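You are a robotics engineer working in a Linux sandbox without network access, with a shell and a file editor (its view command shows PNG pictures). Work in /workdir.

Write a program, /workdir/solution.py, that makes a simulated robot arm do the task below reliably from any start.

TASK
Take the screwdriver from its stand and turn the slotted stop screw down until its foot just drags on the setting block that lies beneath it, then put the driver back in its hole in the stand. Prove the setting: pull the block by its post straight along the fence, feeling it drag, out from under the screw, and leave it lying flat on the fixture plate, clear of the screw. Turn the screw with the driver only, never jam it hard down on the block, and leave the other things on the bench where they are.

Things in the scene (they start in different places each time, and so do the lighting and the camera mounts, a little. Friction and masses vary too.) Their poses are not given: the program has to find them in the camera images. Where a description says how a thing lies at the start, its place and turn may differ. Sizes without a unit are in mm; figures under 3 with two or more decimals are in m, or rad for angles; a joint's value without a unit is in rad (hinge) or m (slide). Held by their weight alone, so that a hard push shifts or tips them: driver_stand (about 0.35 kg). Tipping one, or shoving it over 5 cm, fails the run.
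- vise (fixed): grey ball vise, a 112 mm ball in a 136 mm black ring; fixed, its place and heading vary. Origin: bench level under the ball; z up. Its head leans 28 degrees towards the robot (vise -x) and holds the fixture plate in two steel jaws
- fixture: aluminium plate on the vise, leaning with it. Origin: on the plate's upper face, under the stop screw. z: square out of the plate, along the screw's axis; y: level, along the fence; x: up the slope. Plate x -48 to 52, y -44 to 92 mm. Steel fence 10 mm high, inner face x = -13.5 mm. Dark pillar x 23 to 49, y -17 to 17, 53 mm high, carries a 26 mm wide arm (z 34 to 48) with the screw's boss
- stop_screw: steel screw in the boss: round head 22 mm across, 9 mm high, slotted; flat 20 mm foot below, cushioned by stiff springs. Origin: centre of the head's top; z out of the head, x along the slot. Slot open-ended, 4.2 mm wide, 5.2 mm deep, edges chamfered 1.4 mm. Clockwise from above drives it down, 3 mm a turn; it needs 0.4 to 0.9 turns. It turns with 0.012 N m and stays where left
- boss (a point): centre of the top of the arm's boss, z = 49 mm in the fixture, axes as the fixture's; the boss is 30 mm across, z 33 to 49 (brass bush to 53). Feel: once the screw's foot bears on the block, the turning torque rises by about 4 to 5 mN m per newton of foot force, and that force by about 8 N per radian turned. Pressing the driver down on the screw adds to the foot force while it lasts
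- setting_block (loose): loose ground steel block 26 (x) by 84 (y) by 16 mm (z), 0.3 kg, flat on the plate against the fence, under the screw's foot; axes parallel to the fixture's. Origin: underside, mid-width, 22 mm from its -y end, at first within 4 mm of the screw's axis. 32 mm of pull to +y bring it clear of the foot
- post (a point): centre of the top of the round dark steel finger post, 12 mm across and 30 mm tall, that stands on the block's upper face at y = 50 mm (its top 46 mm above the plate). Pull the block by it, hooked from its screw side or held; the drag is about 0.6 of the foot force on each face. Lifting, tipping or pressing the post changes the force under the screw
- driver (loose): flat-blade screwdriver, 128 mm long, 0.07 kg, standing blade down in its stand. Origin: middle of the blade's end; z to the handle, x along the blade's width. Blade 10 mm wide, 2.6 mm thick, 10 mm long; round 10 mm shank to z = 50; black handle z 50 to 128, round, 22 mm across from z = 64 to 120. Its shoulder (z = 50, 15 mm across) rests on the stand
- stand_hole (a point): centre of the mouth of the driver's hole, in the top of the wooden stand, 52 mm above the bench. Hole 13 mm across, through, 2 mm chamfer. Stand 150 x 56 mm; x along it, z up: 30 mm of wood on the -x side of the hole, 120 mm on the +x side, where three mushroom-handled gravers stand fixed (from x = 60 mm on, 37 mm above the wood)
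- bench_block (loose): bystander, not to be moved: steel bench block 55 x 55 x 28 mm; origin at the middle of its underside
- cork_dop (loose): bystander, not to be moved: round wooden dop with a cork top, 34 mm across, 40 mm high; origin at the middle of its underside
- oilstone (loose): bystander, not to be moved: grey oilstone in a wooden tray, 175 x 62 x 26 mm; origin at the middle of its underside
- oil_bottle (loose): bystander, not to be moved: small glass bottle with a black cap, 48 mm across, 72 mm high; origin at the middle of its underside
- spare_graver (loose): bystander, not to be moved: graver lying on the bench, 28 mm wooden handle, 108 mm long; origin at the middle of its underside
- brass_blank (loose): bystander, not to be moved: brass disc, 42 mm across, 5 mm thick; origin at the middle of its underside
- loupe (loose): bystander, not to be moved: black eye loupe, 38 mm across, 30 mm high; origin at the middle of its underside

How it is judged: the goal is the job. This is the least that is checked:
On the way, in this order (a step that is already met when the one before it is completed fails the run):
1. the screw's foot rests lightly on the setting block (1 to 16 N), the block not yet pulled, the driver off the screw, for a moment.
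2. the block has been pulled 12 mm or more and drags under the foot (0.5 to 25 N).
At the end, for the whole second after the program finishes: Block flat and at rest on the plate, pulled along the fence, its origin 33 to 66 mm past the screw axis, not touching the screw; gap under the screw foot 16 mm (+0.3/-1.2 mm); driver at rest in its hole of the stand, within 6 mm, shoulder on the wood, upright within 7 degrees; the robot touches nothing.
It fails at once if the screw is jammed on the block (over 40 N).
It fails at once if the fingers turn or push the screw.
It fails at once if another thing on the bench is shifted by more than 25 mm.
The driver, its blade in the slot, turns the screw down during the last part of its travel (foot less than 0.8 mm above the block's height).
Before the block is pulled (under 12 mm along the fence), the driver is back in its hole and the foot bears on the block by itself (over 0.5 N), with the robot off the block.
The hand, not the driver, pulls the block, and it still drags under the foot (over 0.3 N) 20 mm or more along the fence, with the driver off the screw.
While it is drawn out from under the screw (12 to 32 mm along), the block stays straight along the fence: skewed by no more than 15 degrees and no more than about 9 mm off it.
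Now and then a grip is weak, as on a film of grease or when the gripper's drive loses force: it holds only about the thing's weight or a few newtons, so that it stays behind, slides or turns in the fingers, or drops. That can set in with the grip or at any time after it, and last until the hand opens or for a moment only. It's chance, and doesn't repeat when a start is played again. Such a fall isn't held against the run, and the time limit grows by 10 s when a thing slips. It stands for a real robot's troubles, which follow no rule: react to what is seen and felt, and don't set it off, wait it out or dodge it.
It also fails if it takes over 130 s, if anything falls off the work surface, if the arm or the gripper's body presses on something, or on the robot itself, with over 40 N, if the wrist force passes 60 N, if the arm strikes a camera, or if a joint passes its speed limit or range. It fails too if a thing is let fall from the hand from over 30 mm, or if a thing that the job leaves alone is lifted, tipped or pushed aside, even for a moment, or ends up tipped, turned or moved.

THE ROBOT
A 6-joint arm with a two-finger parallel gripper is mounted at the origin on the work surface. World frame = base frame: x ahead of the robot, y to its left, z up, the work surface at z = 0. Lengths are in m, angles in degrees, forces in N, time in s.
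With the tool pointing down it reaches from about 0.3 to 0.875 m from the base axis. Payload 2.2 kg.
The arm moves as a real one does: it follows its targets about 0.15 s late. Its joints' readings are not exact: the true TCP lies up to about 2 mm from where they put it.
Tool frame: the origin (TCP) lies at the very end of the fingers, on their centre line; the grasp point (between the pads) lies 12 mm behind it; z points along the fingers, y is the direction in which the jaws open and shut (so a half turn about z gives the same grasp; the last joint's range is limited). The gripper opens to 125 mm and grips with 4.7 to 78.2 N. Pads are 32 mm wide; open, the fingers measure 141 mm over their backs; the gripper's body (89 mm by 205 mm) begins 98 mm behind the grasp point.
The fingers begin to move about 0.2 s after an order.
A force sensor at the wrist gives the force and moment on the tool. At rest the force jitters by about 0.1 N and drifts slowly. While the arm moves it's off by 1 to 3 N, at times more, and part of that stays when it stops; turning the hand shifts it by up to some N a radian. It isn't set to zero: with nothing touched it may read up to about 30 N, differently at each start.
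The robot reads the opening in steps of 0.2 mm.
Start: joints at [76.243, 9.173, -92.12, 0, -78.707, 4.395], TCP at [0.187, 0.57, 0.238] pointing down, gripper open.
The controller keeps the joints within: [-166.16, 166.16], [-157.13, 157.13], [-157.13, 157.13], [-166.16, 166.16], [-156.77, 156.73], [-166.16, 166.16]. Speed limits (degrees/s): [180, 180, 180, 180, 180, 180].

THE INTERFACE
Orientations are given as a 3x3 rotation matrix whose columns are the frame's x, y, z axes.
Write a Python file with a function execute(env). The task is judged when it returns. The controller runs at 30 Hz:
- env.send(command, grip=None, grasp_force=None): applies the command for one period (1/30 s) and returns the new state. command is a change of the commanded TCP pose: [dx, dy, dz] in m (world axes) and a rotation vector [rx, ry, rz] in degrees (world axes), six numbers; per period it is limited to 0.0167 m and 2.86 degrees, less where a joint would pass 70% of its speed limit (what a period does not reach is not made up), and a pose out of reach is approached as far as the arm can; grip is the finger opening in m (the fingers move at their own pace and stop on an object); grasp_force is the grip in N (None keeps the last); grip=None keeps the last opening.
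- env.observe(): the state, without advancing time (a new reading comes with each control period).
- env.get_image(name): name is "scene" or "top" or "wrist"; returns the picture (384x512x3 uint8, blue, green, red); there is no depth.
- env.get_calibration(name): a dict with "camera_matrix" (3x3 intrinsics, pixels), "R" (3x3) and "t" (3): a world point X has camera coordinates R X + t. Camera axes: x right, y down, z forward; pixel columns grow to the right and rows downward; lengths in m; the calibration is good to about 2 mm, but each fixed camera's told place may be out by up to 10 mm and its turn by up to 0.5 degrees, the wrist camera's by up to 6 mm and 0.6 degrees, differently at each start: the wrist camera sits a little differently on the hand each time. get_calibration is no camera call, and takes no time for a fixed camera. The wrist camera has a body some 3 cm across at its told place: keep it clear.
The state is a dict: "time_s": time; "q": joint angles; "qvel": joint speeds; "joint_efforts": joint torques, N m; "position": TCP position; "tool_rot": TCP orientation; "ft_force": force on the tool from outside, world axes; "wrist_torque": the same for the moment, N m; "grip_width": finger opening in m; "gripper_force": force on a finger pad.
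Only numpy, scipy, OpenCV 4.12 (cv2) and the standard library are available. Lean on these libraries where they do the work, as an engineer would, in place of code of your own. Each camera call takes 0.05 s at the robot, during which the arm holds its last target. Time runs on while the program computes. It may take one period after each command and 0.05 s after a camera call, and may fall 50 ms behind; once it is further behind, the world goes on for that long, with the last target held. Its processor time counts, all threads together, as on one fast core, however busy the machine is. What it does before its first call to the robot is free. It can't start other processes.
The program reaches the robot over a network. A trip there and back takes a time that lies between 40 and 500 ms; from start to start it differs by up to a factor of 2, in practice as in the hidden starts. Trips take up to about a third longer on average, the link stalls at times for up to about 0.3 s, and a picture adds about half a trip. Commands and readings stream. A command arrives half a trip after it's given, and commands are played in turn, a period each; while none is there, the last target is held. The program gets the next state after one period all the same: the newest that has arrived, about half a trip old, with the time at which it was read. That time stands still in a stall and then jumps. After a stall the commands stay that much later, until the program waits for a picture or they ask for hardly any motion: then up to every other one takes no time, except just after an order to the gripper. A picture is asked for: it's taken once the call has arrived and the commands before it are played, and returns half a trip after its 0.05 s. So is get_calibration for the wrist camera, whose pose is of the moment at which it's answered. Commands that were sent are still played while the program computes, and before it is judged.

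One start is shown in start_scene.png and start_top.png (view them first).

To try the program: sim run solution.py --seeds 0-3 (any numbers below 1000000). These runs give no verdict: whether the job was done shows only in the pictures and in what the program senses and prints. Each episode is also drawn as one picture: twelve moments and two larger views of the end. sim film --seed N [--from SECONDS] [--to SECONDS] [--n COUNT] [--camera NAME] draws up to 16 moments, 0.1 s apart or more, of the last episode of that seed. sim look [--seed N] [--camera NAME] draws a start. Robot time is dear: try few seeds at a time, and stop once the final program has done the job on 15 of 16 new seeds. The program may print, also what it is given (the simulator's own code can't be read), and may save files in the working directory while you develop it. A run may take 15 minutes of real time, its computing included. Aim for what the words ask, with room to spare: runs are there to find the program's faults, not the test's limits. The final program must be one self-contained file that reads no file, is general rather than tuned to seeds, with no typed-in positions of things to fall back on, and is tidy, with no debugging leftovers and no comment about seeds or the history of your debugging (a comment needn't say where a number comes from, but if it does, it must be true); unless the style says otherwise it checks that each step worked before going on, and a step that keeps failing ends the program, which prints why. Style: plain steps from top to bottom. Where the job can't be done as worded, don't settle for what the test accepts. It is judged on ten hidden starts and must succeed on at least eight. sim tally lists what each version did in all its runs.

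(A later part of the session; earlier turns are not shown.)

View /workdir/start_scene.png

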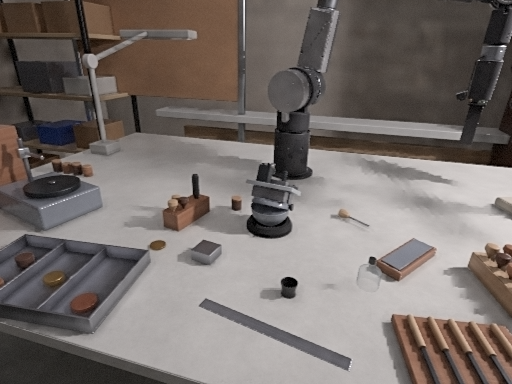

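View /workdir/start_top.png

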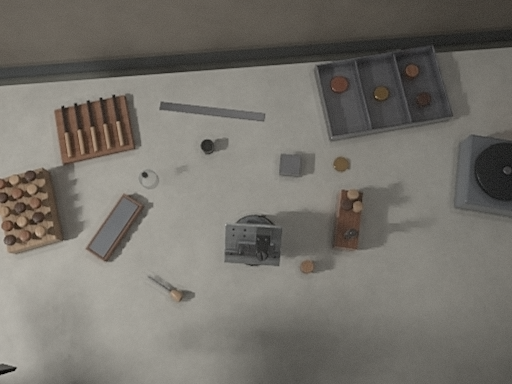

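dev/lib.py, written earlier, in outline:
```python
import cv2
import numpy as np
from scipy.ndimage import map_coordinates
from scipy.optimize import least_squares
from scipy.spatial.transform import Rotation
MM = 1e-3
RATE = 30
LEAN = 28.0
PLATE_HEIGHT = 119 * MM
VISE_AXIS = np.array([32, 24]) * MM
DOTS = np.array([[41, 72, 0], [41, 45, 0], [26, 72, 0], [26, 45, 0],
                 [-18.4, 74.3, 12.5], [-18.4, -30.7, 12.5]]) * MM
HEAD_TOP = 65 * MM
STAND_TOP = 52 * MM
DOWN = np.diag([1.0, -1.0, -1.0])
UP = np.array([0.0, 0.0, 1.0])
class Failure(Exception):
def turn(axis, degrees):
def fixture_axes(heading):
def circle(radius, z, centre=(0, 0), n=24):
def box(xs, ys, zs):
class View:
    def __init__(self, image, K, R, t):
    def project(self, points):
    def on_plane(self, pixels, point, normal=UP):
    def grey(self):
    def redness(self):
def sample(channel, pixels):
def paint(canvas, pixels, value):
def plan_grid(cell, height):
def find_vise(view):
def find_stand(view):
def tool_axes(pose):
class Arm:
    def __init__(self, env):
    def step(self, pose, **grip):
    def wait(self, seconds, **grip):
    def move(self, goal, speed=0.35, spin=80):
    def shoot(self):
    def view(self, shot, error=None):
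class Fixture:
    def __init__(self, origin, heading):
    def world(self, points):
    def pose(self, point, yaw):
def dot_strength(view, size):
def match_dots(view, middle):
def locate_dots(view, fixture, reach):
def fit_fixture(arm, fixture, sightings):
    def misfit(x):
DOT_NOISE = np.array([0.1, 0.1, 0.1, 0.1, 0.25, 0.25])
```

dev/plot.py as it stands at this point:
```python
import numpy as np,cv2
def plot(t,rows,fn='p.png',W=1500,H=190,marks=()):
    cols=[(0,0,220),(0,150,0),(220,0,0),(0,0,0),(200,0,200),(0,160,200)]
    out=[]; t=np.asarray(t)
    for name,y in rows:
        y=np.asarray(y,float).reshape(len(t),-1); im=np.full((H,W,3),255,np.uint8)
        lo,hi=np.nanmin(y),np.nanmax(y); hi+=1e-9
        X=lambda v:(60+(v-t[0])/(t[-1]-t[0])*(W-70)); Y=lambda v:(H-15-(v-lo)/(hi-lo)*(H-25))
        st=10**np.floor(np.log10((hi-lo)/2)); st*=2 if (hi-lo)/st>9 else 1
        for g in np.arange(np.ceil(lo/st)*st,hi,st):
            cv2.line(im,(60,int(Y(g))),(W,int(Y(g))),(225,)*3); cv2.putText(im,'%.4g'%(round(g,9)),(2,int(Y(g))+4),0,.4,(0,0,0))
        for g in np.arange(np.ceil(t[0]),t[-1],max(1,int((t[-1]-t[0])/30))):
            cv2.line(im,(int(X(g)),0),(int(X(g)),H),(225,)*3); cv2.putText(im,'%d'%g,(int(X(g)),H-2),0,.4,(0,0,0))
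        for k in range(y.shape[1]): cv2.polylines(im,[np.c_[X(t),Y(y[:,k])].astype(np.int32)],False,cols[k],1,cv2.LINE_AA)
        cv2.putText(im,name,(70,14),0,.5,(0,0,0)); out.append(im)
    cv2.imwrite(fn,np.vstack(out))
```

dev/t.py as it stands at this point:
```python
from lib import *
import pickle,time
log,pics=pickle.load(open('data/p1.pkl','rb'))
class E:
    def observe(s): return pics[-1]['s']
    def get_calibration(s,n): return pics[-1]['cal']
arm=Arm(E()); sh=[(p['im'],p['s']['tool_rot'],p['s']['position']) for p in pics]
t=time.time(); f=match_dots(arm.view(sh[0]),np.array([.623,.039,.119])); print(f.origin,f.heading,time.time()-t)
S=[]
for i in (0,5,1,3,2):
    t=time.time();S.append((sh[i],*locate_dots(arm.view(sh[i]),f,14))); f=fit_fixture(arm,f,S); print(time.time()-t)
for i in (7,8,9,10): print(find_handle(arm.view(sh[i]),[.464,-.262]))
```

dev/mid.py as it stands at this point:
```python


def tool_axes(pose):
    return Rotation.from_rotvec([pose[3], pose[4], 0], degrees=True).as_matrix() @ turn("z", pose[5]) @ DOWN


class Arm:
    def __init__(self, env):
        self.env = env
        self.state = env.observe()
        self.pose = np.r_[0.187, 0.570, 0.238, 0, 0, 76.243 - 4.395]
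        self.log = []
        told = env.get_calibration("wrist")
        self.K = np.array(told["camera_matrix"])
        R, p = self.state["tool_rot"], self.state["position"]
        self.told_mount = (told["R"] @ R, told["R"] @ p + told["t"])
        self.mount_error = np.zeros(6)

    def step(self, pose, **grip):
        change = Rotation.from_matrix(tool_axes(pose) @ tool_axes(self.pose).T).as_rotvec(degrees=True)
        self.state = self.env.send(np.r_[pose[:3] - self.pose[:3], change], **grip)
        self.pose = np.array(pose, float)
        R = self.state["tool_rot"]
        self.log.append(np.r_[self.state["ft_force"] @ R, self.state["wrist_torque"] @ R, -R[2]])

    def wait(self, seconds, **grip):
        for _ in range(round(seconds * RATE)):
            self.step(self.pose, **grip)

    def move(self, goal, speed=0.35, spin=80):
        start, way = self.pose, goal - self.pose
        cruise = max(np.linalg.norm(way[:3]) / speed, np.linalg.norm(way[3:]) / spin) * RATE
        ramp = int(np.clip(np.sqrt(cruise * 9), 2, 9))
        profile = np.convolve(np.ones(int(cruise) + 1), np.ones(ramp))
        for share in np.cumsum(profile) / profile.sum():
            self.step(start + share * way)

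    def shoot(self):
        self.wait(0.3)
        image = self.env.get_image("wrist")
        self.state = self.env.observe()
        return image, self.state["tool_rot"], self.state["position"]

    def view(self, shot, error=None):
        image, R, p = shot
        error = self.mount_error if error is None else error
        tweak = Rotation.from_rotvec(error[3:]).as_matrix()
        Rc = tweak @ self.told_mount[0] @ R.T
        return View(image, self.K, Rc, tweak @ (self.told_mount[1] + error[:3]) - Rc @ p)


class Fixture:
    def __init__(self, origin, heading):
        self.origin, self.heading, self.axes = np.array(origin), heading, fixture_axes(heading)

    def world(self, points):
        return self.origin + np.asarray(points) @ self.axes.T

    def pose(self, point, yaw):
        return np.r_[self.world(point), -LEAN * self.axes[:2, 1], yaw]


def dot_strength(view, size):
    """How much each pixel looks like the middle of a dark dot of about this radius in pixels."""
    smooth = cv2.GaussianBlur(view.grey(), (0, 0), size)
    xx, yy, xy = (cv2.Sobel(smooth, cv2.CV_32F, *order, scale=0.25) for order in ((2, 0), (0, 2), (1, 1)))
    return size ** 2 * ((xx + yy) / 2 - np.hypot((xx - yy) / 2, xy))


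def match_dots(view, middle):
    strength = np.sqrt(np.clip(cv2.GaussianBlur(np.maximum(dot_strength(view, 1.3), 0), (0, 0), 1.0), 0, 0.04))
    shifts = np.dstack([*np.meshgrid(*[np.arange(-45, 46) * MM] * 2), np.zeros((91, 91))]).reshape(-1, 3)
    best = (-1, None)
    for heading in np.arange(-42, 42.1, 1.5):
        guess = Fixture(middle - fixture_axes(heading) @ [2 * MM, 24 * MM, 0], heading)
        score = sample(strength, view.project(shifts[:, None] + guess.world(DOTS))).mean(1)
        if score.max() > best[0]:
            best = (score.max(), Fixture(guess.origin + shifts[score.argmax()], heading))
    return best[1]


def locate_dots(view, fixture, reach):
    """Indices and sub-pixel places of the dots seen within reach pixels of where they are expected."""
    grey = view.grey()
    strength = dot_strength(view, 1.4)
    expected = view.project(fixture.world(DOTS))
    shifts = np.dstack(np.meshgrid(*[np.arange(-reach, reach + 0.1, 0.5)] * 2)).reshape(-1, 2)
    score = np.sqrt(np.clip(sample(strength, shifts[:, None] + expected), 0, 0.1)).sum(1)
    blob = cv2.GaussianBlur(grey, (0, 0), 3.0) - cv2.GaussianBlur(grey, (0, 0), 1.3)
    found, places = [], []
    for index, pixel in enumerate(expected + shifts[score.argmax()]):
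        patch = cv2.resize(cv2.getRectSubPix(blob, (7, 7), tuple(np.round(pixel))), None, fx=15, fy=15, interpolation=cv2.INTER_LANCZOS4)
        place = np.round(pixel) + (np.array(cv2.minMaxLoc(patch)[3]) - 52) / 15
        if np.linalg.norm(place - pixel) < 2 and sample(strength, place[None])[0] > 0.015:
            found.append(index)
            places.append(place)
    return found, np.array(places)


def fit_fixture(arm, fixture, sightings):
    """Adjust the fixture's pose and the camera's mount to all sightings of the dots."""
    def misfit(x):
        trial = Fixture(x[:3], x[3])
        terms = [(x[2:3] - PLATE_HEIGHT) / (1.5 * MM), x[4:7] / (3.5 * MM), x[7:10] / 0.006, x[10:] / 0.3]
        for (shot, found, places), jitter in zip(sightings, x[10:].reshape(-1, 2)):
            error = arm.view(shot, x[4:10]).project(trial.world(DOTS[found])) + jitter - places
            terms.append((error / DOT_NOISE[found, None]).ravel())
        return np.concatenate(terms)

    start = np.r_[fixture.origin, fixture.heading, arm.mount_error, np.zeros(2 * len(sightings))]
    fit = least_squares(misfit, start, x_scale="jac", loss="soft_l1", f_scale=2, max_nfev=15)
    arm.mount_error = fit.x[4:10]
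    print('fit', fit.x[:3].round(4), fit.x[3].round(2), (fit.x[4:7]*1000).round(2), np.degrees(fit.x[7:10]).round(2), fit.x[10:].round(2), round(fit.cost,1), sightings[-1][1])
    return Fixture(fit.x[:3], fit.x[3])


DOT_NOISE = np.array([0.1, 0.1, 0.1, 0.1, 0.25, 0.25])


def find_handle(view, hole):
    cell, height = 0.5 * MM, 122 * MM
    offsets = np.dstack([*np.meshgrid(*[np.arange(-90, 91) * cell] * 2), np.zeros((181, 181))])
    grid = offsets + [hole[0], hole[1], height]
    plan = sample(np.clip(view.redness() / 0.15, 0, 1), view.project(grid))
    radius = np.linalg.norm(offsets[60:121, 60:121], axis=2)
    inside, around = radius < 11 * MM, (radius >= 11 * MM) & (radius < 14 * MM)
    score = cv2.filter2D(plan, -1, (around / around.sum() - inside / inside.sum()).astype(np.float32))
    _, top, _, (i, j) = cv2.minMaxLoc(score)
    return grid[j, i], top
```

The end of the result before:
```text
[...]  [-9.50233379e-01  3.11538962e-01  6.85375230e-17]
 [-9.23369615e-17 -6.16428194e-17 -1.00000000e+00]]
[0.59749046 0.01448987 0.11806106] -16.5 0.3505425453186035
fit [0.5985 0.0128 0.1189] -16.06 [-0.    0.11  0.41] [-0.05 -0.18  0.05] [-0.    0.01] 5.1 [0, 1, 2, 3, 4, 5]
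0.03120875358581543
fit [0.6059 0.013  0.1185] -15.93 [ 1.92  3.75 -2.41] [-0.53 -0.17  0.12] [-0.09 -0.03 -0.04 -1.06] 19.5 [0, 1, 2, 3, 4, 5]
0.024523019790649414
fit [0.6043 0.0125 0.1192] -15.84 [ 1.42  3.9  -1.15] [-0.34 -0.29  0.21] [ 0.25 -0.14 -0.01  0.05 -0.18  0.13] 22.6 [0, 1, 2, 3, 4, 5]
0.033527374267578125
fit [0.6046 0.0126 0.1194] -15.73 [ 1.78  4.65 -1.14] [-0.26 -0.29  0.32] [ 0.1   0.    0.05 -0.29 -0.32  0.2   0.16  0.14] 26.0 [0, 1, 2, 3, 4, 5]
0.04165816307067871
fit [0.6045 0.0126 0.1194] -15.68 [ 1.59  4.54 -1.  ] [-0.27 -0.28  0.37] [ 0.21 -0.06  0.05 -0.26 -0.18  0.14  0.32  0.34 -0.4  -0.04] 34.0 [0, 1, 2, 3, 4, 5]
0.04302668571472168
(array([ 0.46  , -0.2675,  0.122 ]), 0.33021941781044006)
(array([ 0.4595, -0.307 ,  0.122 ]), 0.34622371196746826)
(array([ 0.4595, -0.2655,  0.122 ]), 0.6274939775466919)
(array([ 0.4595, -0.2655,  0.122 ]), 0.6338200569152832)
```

```bash
cd /workdir; sed -i 's/0.187, 0.570, 0.238, 0/0.1869, 0.5702, 0.2385, 0/' dev/mid.py; cat dev/base.py dev/mid.py > dev/lib.py; cat dev/lib.py dev/exp1.py dev/wrap.py > dev/run.py; sim run dev/run.py --seeds 0
```

```text
seed 0: ran (64.17 s, 0.44 s of it while the program computed)
  peaks (forces smoothed over 0.04 s; joint_speed as a share of its limit): {'wrist_N': 14.55, 'joint_speed': 0.5}
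  printed:
    fit [0.5994 0.0132 0.1187] -16.04 [0.   0.42 1.53] [ 0.01 -0.12  0.03] [-0.01  0.  ] 3.7 [0, 1, 2, 3, 4, 5]
    fit [0.6    0.0133 0.1205] -16.13 [-0.09  1.15  1.79] [-0.08 -0.12  0.06] [ 0.21 -0.03 -1.11  3.6 ] 44.5 [0, 1, 2, 3, 4, 5]
    fit [0.6004 0.0132 0.1217] -16.16 [0.06 1.58 2.52] [-0.14 -0.1   0.04] [-0.04 -0.05 -0.44  2.74  1.74  0.13] 51.7 [0, 1, 2, 3, 4, 5]
    fit [0.6016 0.0136 0.1231] -16.19 [0.58 2.47 3.57] [-0.25 -0.06 -0.05] [-0.35 -0.16  0.16  0.65  0.47  0.05 -0.07  1.39] 46.7 [0, 1, 2, 3, 4, 5]
    handle [ 0.458 -0.266  0.122] 0.6565062403678894
    handle [ 0.4595 -0.266   0.122 ] 0.6843560338020325
    fit [0.6037 0.0131 0.1202] -16.07 [2.61 4.88 0.17] [-0.08 -0.42  0.05] [-0.36 -0.2   0.56 -0.08  0.1  -0.23 -0.24  0.38  0.03  0.27] 42.6 [0, 1, 2, 3, 4]
    touch 0.05630000000000164 34.9833
    [ -3.0802  -0.7794 -14.8207   0.3552  -1.0095  -0.008 ]
    search 159 0.06012981752920386 41.65
    down 0.05719456808102068
    turned -126.38175067582358 53.7417
    log 3779
seed 0 drawn, picture: /workdir/pics/film_5_0.png
1 run
```

```bash
cd /workdir; cp data/r_3779.pkl data/e1.pkl; cat > dev/t.py <<'E'
from lib import *
import pickle
from plot import plot
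from scipy.ndimage import uniform_filter1d as uf
D=pickle.load(open('data/e1.pkl','rb')); X=D['extra']
S=[s[0] for s in D['steps']]; g=lambda k:np.array([s[k] for s in S]); R=g('tool_rot'); t=g('time_s')
W=np.c_[np.einsum('nji,nj->ni',R,g('ft_force')),np.einsum('nji,nj->ni',R,g('wrist_torque'))]-np.c_[np.ones(len(R)),-R[:,2,:2]]@X['coef']-X['tare']
F=Fixture(X['origin'],X['heading']); P=(g('position')-F.origin)@F.axes*1000
C=(np.cumsum([s[1][:3] for s in D['steps']],0)+[0.1869, 0.5702, 0.2385]-F.origin)@F.axes*1000
k=t>29.5
plot(t[k],[('q6',g('q')[k,5]),('xy',np.c_[P[k,:2],C[k,:2]]),('z',np.c_[P[k,2],C[k,2]]-72),('f',W[k,:3]),('m',W[k,3:5]),('mz',np.c_[W[k,5],uf(W[k,5],9)]),('gw',g('grip_width')[k]),('gf',g('gripper_force')[k])])
for i,p in enumerate(D['pics']): print(i,p[0],p[2]['time_s'],p[2]['grip_width'],p[2]['gripper_force'])
z=lambda i:cv2.resize(D['pics'][i][1][150:300,190:290],None,fx=4,fy=4,interpolation=cv2.INTER_CUBIC)
I=[7,8,9,10,11,12,13,15,16,17,18,19]
cv2.imwrite('m.png',np.vstack([np.hstack([z(i) for i in I[j*4:j*4+4]]) for j in range(3)]))
E
python3 dev/t.py
```

View /workdir/m.png

View /workdir/p.png

```text
0 top 0.675 0.12509499999999998 0.0
1 wrist 4.3167 0.12509499999999998 0.0
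2 wrist 7.0 0.12509499999999998 0.0
3 wrist 9.8083 0.12509499999999998 0.0
4 wrist 12.4417 0.12509499999999998 0.0
5 wrist 16.1667 0.12509499999999998 0.0
6 wrist 17.2 0.12509499999999998 0.0
7 wrist 18.6583 0.050038 0.0
8 wrist 20.2667 0.050038 0.0
9 wrist 22.1333 0.020881999999999998 69.99815672636032
10 wrist 23.85 0.020881999999999998 69.9982675909996
11 wrist 24.9583 0.020881999999999998 69.99868556857109
12 wrist 26.3667 0.020881999999999998 69.9993959069252
13 wrist 29.05 0.020881999999999998 69.99818354845047
14 scene 29.5833 0.020881999999999998 69.99819114804268
15 wrist 35.825 0.020881999999999998 69.99993458390236
16 wrist 43.875 0.020881999999999998 70.00030517578125
17 wrist 56.0333 0.020881999999999998 69.9989940226078
18 wrist 58.7917 0.020881999999999998 69.99813616275787
19 wrist 62.025 0.020881999999999998 69.99842897057533
```

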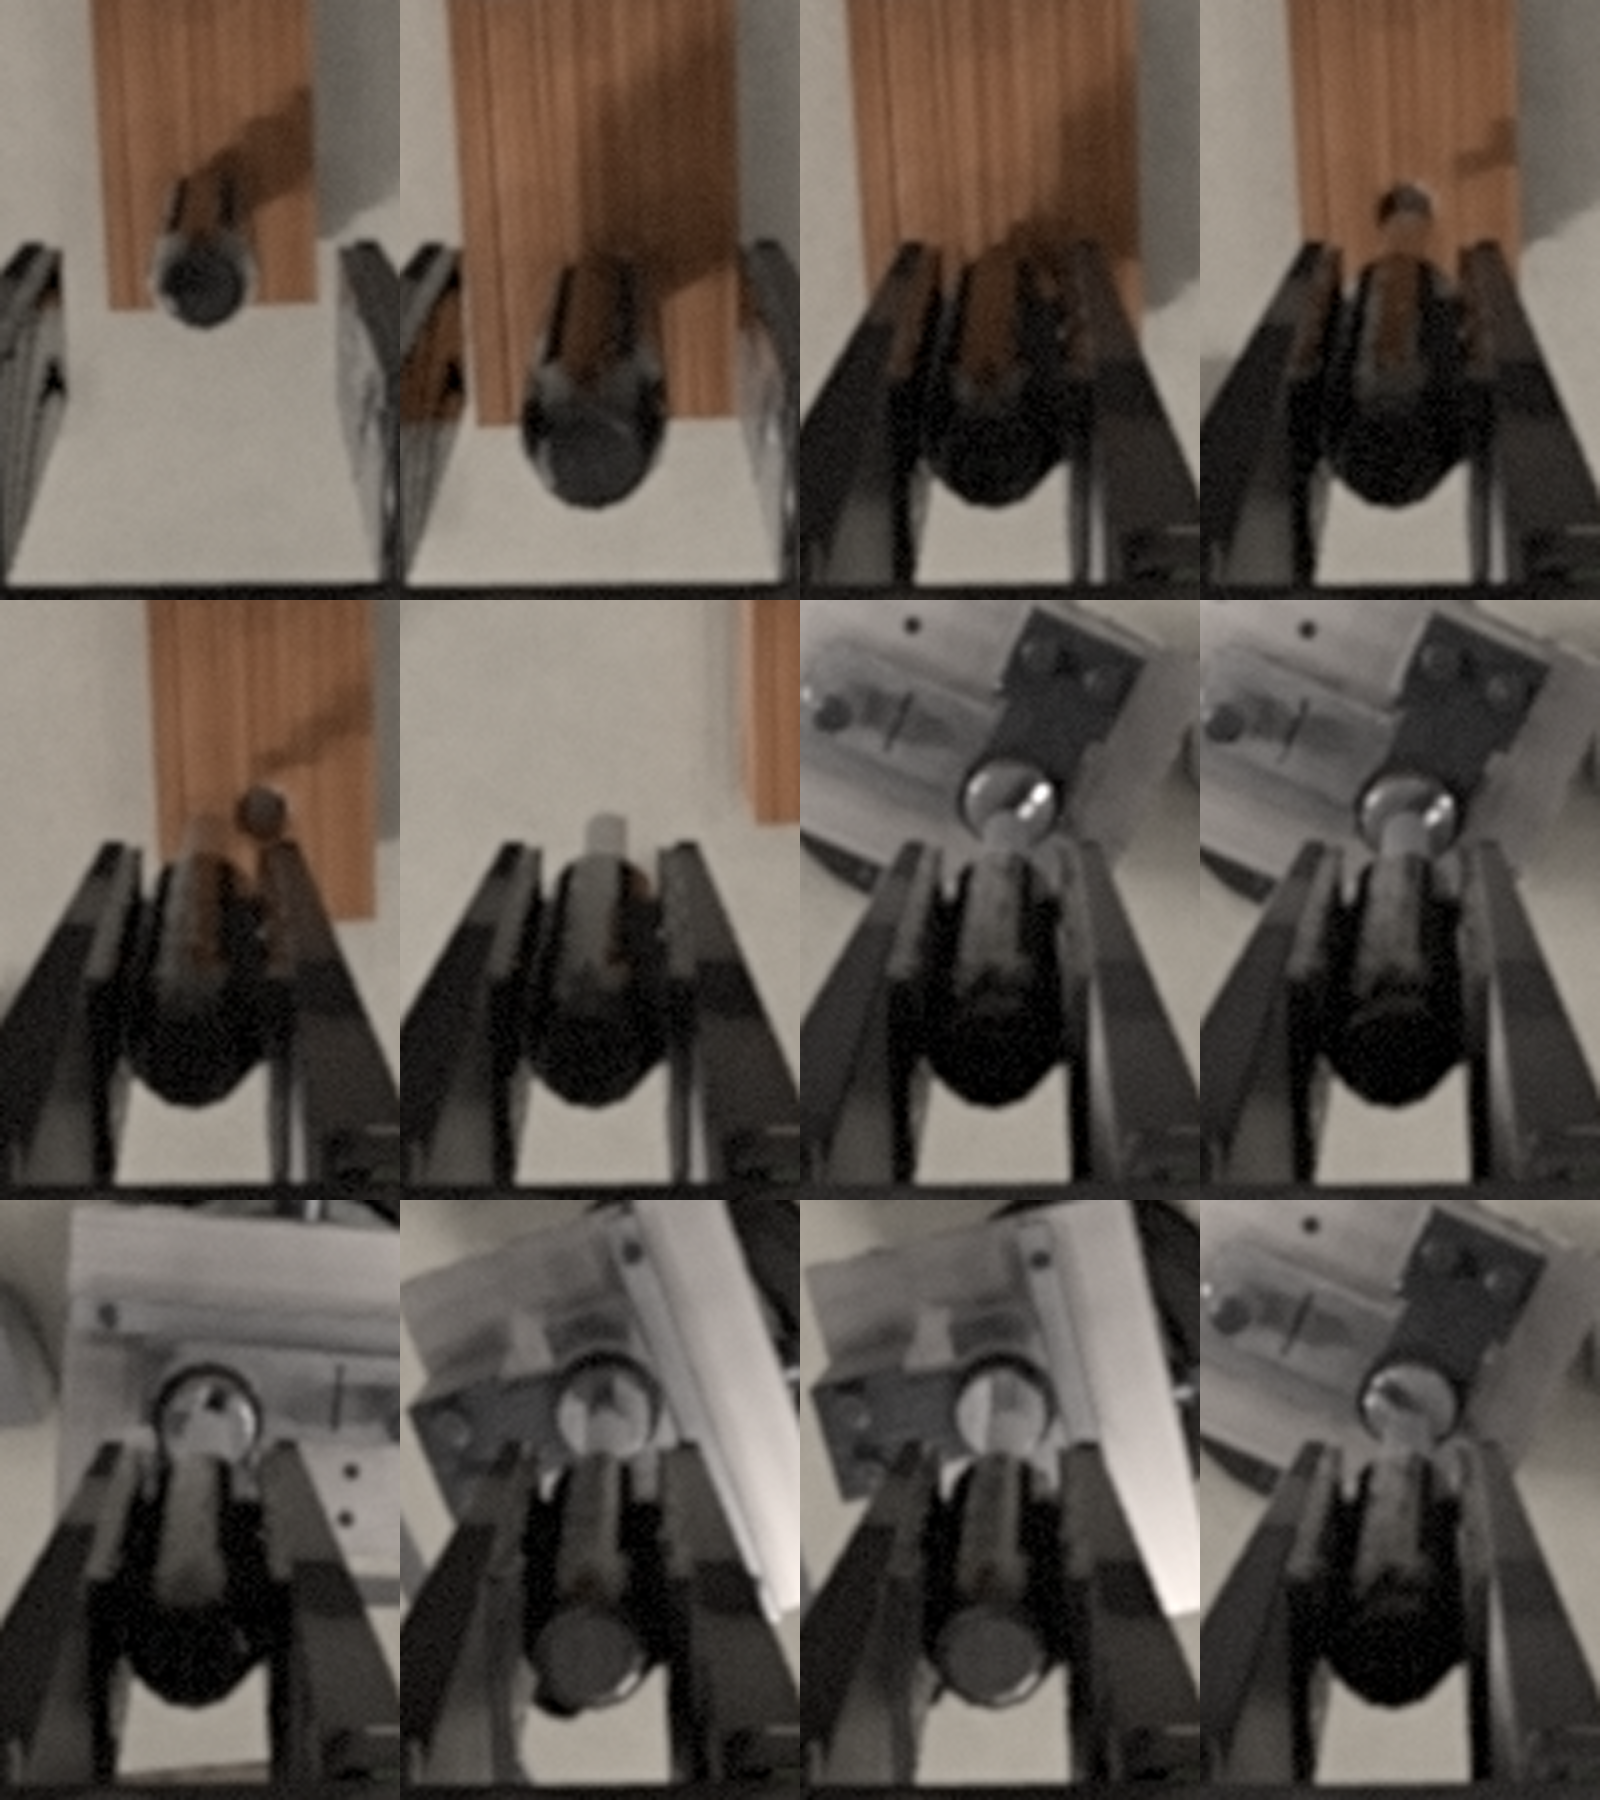

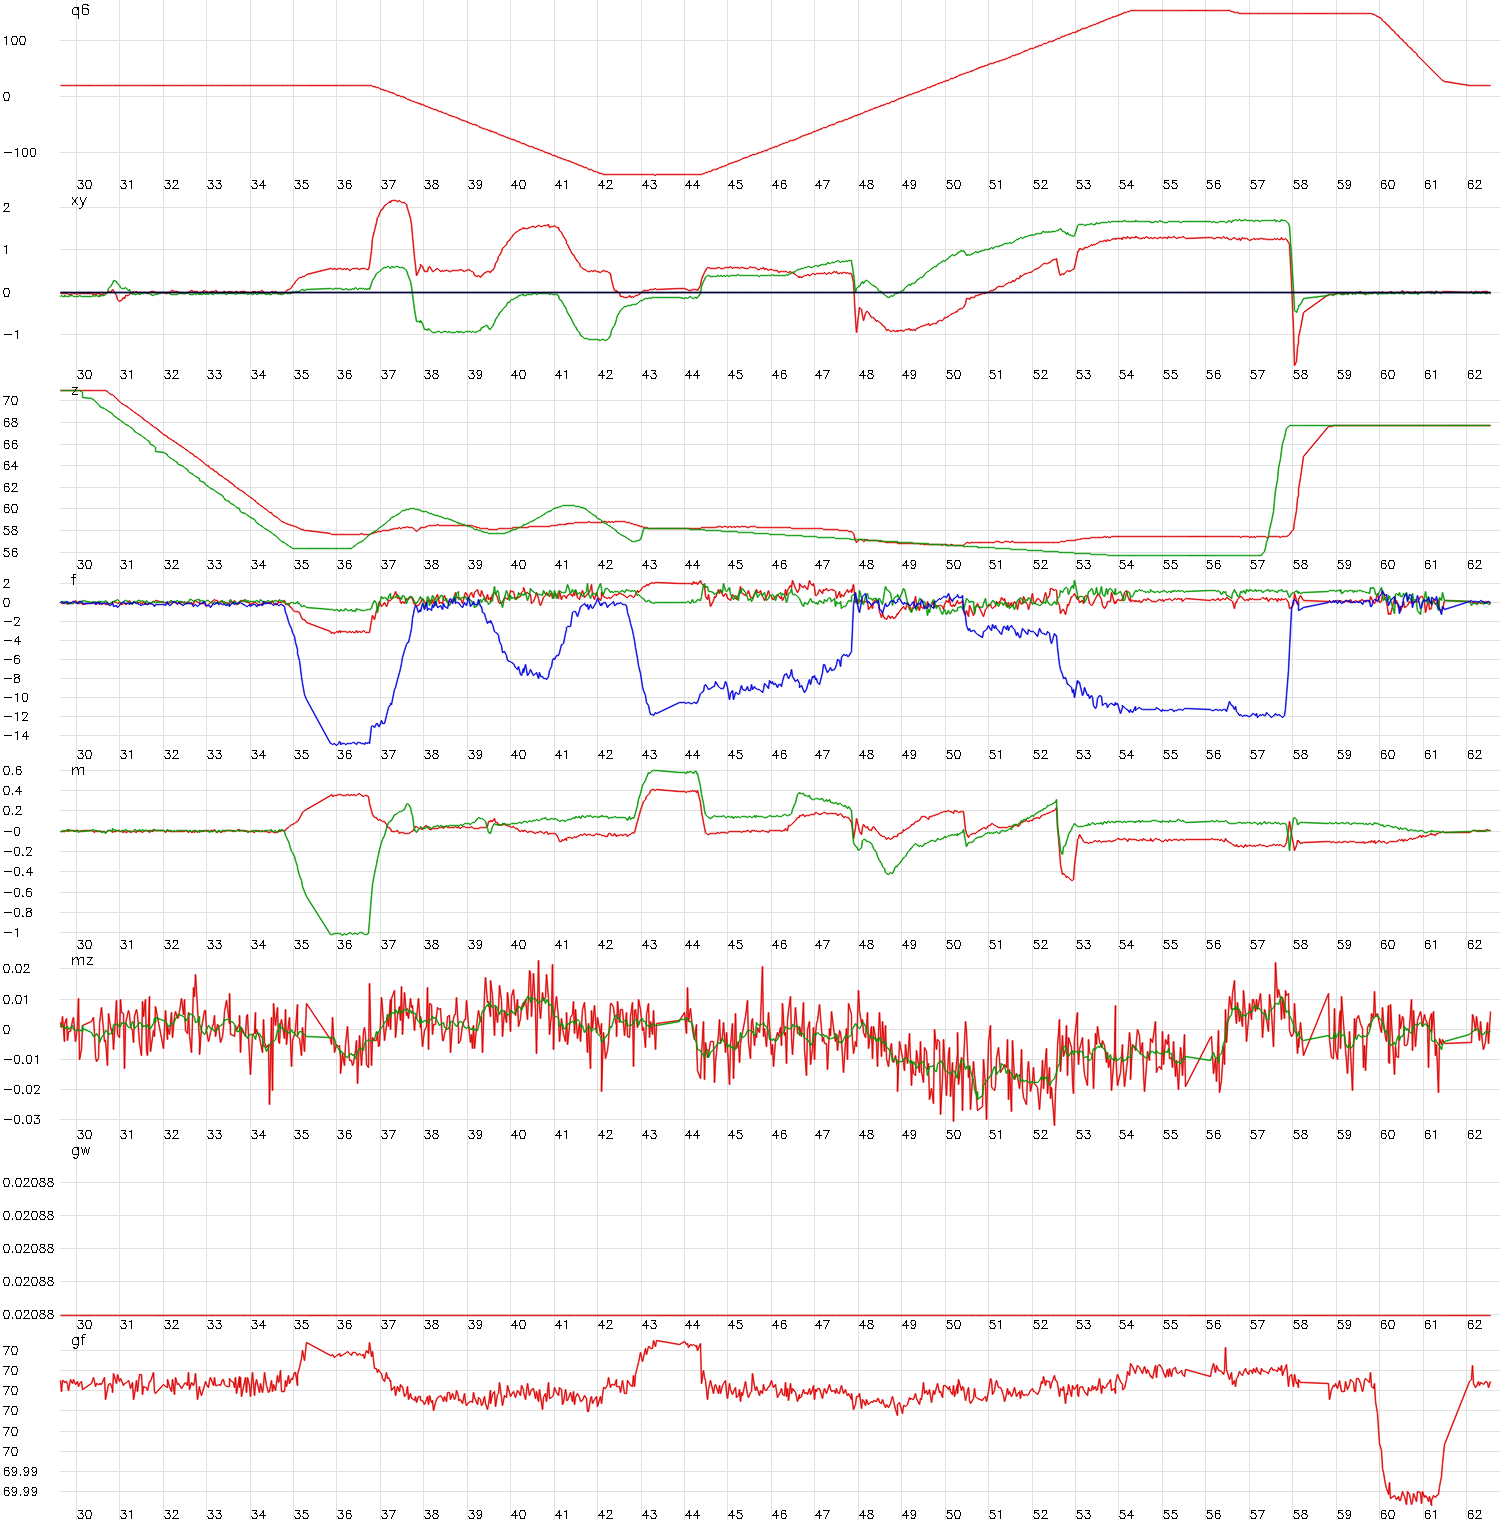

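```bash
cd /workdir; python3 - <<'E'
s=open('dev/mid.py').read()
s=s.replace('''    fit = least_squares(misfit, start, x_scale="jac", loss="soft_l1", f_scale=2, max_nfev=15)
''','''    fit = least_squares(misfit, start, method="lm")
    fit = least_squares(misfit, fit.x, x_scale="jac", loss="soft_l1", f_scale=2, max_nfev=15)
''')
open('dev/mid.py','w').write(s)
E
cat dev/base.py dev/mid.py > dev/lib.py; cat > dev/t.py <<'E'
from lib import *
import pickle,time
np.set_printoptions(precision=4, suppress=True, linewidth=170)
D=pickle.load(open('data/e1.pkl','rb'))
class E:
    def observe(s): return D['steps'][0][0]
    def get_calibration(s,n): return D['cal_wrist']
arm=Arm(E()); sh=[(p[1],p[2]['tool_rot'],p[2]['position']) for p in D['pics']]
f=match_dots(arm.view(sh[1]),np.array([.623,.039,.119]))
S=[]
for i in (1,2,3,4,13,19,18):
    t=time.time();S.append((sh[i],*locate_dots(arm.view(sh[i]),f,14))); f=fit_fixture(arm,f,S); print(time.time()-t)
for s in S: print((arm.view(s[0]).project(f.world(DOTS[s[1]]))-s[2]).round(2).tolist())
for i in (5,6): print(find_handle(arm.view(sh[i]),[.464,-.262]))
out=[]
for i in (2,3,4,18):
    v=arm.view(sh[i]); im=cv2.resize(v.image,None,fx=8,fy=8,interpolation=cv2.INTER_CUBIC)
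    def poly(P): cv2.polylines(im,[((v.project(f.world(np.array(P)*MM))*8+3.5)*16).astype(np.int32)],True,(0,0,255),1,cv2.LINE_AA,4)
    poly([(23,-17,53),(49,-17,53),(49,17,53),(23,17,53)]); poly(circle(15,49));poly(circle(11,63.5))
    u,w=(v.project(f.world([0.01,0,.06]))*8).astype(int); out.append(im[w-250:w+250,u-250:u+250])
for i in (12,10):
    a=sh[i][0][190:230,222:262].astype(np.float32); a=(a-60)*2
    out.append(cv2.resize(np.clip(a,0,255).astype(np.uint8),(500,500),interpolation=cv2.INTER_CUBIC))
cv2.imwrite('m.png',np.vstack([np.hstack(out[:3]),np.hstack(out[3:])]))
print(cv2.cvtColor(sh[12][0],6)[198:218,233:251])
E
python3 dev/t.py
```

View /workdir/m.png

```text
fit [0.5994 0.0133 0.1187] -16.06 [0.   0.46 1.69] [ 0.01 -0.12  0.03] [-0.01  0.  ] 3.6 [0, 1, 2, 3, 4, 5]
0.025409936904907227
fit [0.6042 0.0141 0.1189] -15.99 [2.36 1.78 0.48] [-0.5  -0.35  0.15] [ 0.01 -0.   -0.02  0.06] 16.3 [0, 1, 2, 3, 4, 5]
0.030037641525268555
fit [0.6036 0.0135 0.1199] -16.03 [3.   4.38 0.23] [-0.11 -0.44  0.09] [-0.27 -0.08  0.03 -0.03  0.24  0.17] 25.6 [0, 1, 2, 3, 4, 5]
0.03239274024963379
fit [0.6038 0.0131 0.1201] -16.0 [2.4  4.9  0.25] [-0.08 -0.39  0.09] [-0.36 -0.1   0.61 -0.05  0.12 -0.12 -0.28  0.39] 34.9 [0, 1, 2, 3, 4, 5]
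0.035111188888549805
fit [0.6037 0.0131 0.1202] -16.07 [2.5  4.82 0.27] [-0.1  -0.41  0.06] [-0.37 -0.21  0.56 -0.08  0.11 -0.23 -0.24  0.38  0.03  0.27] 40.2 [0, 1, 2, 3, 4]
0.0436856746673584
fit [0.6037 0.0131 0.1201] -16.08 [2.55 4.8  0.23] [-0.11 -0.42  0.05] [-0.32 -0.26  0.55 -0.12  0.17 -0.28 -0.22  0.4   0.09  0.22 -0.18  0.16] 43.9 [0, 1, 2, 3, 4]
0.05237388610839844
fit [0.6039 0.0128 0.1199] -16.13 [ 2.86  4.81 -0.05] [-0.11 -0.53 -0.01] [-0.24 -0.13  0.99  0.09  0.1  -0.25  0.2   0.23  0.13  0.33 -0.15  0.28 -6.98 -0.56] 90.4 [3]
0.10925006866455078
[[0.27, 0.07], [0.26, 0.09], [0.2, 0.18], [0.28, 0.08], [0.01, 0.84], [0.39, 0.56]]
[[-0.97, -0.14], [-1.09, -0.03], [-0.97, -0.18], [-1.06, -0.07], [-0.24, 1.28], [-1.08, -0.23]]
[[-0.03, 0.3], [-0.26, 0.22], [-0.0, 0.31], [-0.16, 0.15], [0.23, 0.68], [-0.38, 0.19]]
[[-0.26, -0.28], [-0.17, -0.35], [-0.33, -0.11], [-0.07, -0.13], [0.19, -0.32], [-0.41, -0.58]]
[[-0.14, -0.22], [-0.2, -0.41], [-0.06, -0.33], [-0.12, -0.48], [-0.12, 0.26]]
[[0.17, -0.21], [0.13, -0.29], [0.21, -0.39], [0.16, -0.31], [-0.1, 0.22]]
[[7.05, 0.61]]
(array([ 0.459 , -0.2665,  0.122 ]), 0.6657575964927673)
(array([ 0.4605, -0.2665,  0.122 ]), 0.6968590021133423)
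[[164 161 161 161 163 163 160 161 162 158 160 161 162 161 162 161 158 158]
 [161 161 163 162 163 161 161 162 161 161 161 163 161 162 163 159 160 161]
 [162 162 162 159 163 164 165 161 160 162 162 162 159 161 162 163 161 160]
 [163 161 164 164 164 162 161 159 160 162 163 162 161 161 160 161 161 159]
 [161 165 164 163 162 162 157 152 155 153 155 158 159 160 160 159 158 158]
 [163 163 165 163 159 152 143 139 134 137 140 145 149 152 157 161 160 158]
 [162 165 163 159 150 136 126 124 122 118 120 123 129 140 155 160 161 157]
 [162 163 164 152 138 125 121 119 118 116 115 112 113 130 151 159 160 161]
 [162 164 158 146 130 122 122 117 120 117 112 110 111 129 152 158 160 158]
 [164 163 158 142 127 120 119 122 120 116 116 113 112 128 149 160 158 160]
 [163 164 157 140 124 119 118 119 118 119 115 112 111 126 150 160 160 158]
 [162 165 158 139 124 120 119 116 116 114 116 110 110 129 149 158 157 157]
 [161 163 157 139 122 120 117 115 116 115 112 113 112 127 149 157 156 157]
 [162 164 156 138 125 118 123 119 116 116 116 113 113 126 148 156 158 154]
 [166 166 152 132 119 113 113 117 117 119 113 112 115 127 147 155 152 151]
 [160 154 141 121 109 100 101 101 102 103 101  99 105 120 143 152 151 146]
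 [143 127 114 101  91  90  89  89  91  91  85  87  82 102 131 146 146 145]
 [108 101  96  94  84  82  88  85  89  89  81  64  53  63  94 123 132 139]
 [ 70  83  86  82  84  88  84  87  90  86  79  54  29  34  55  83 108 125]
 [ 56  76  81  83  82  86  85  85  86  87  80  53  19   4  28  49  75 103]]
```

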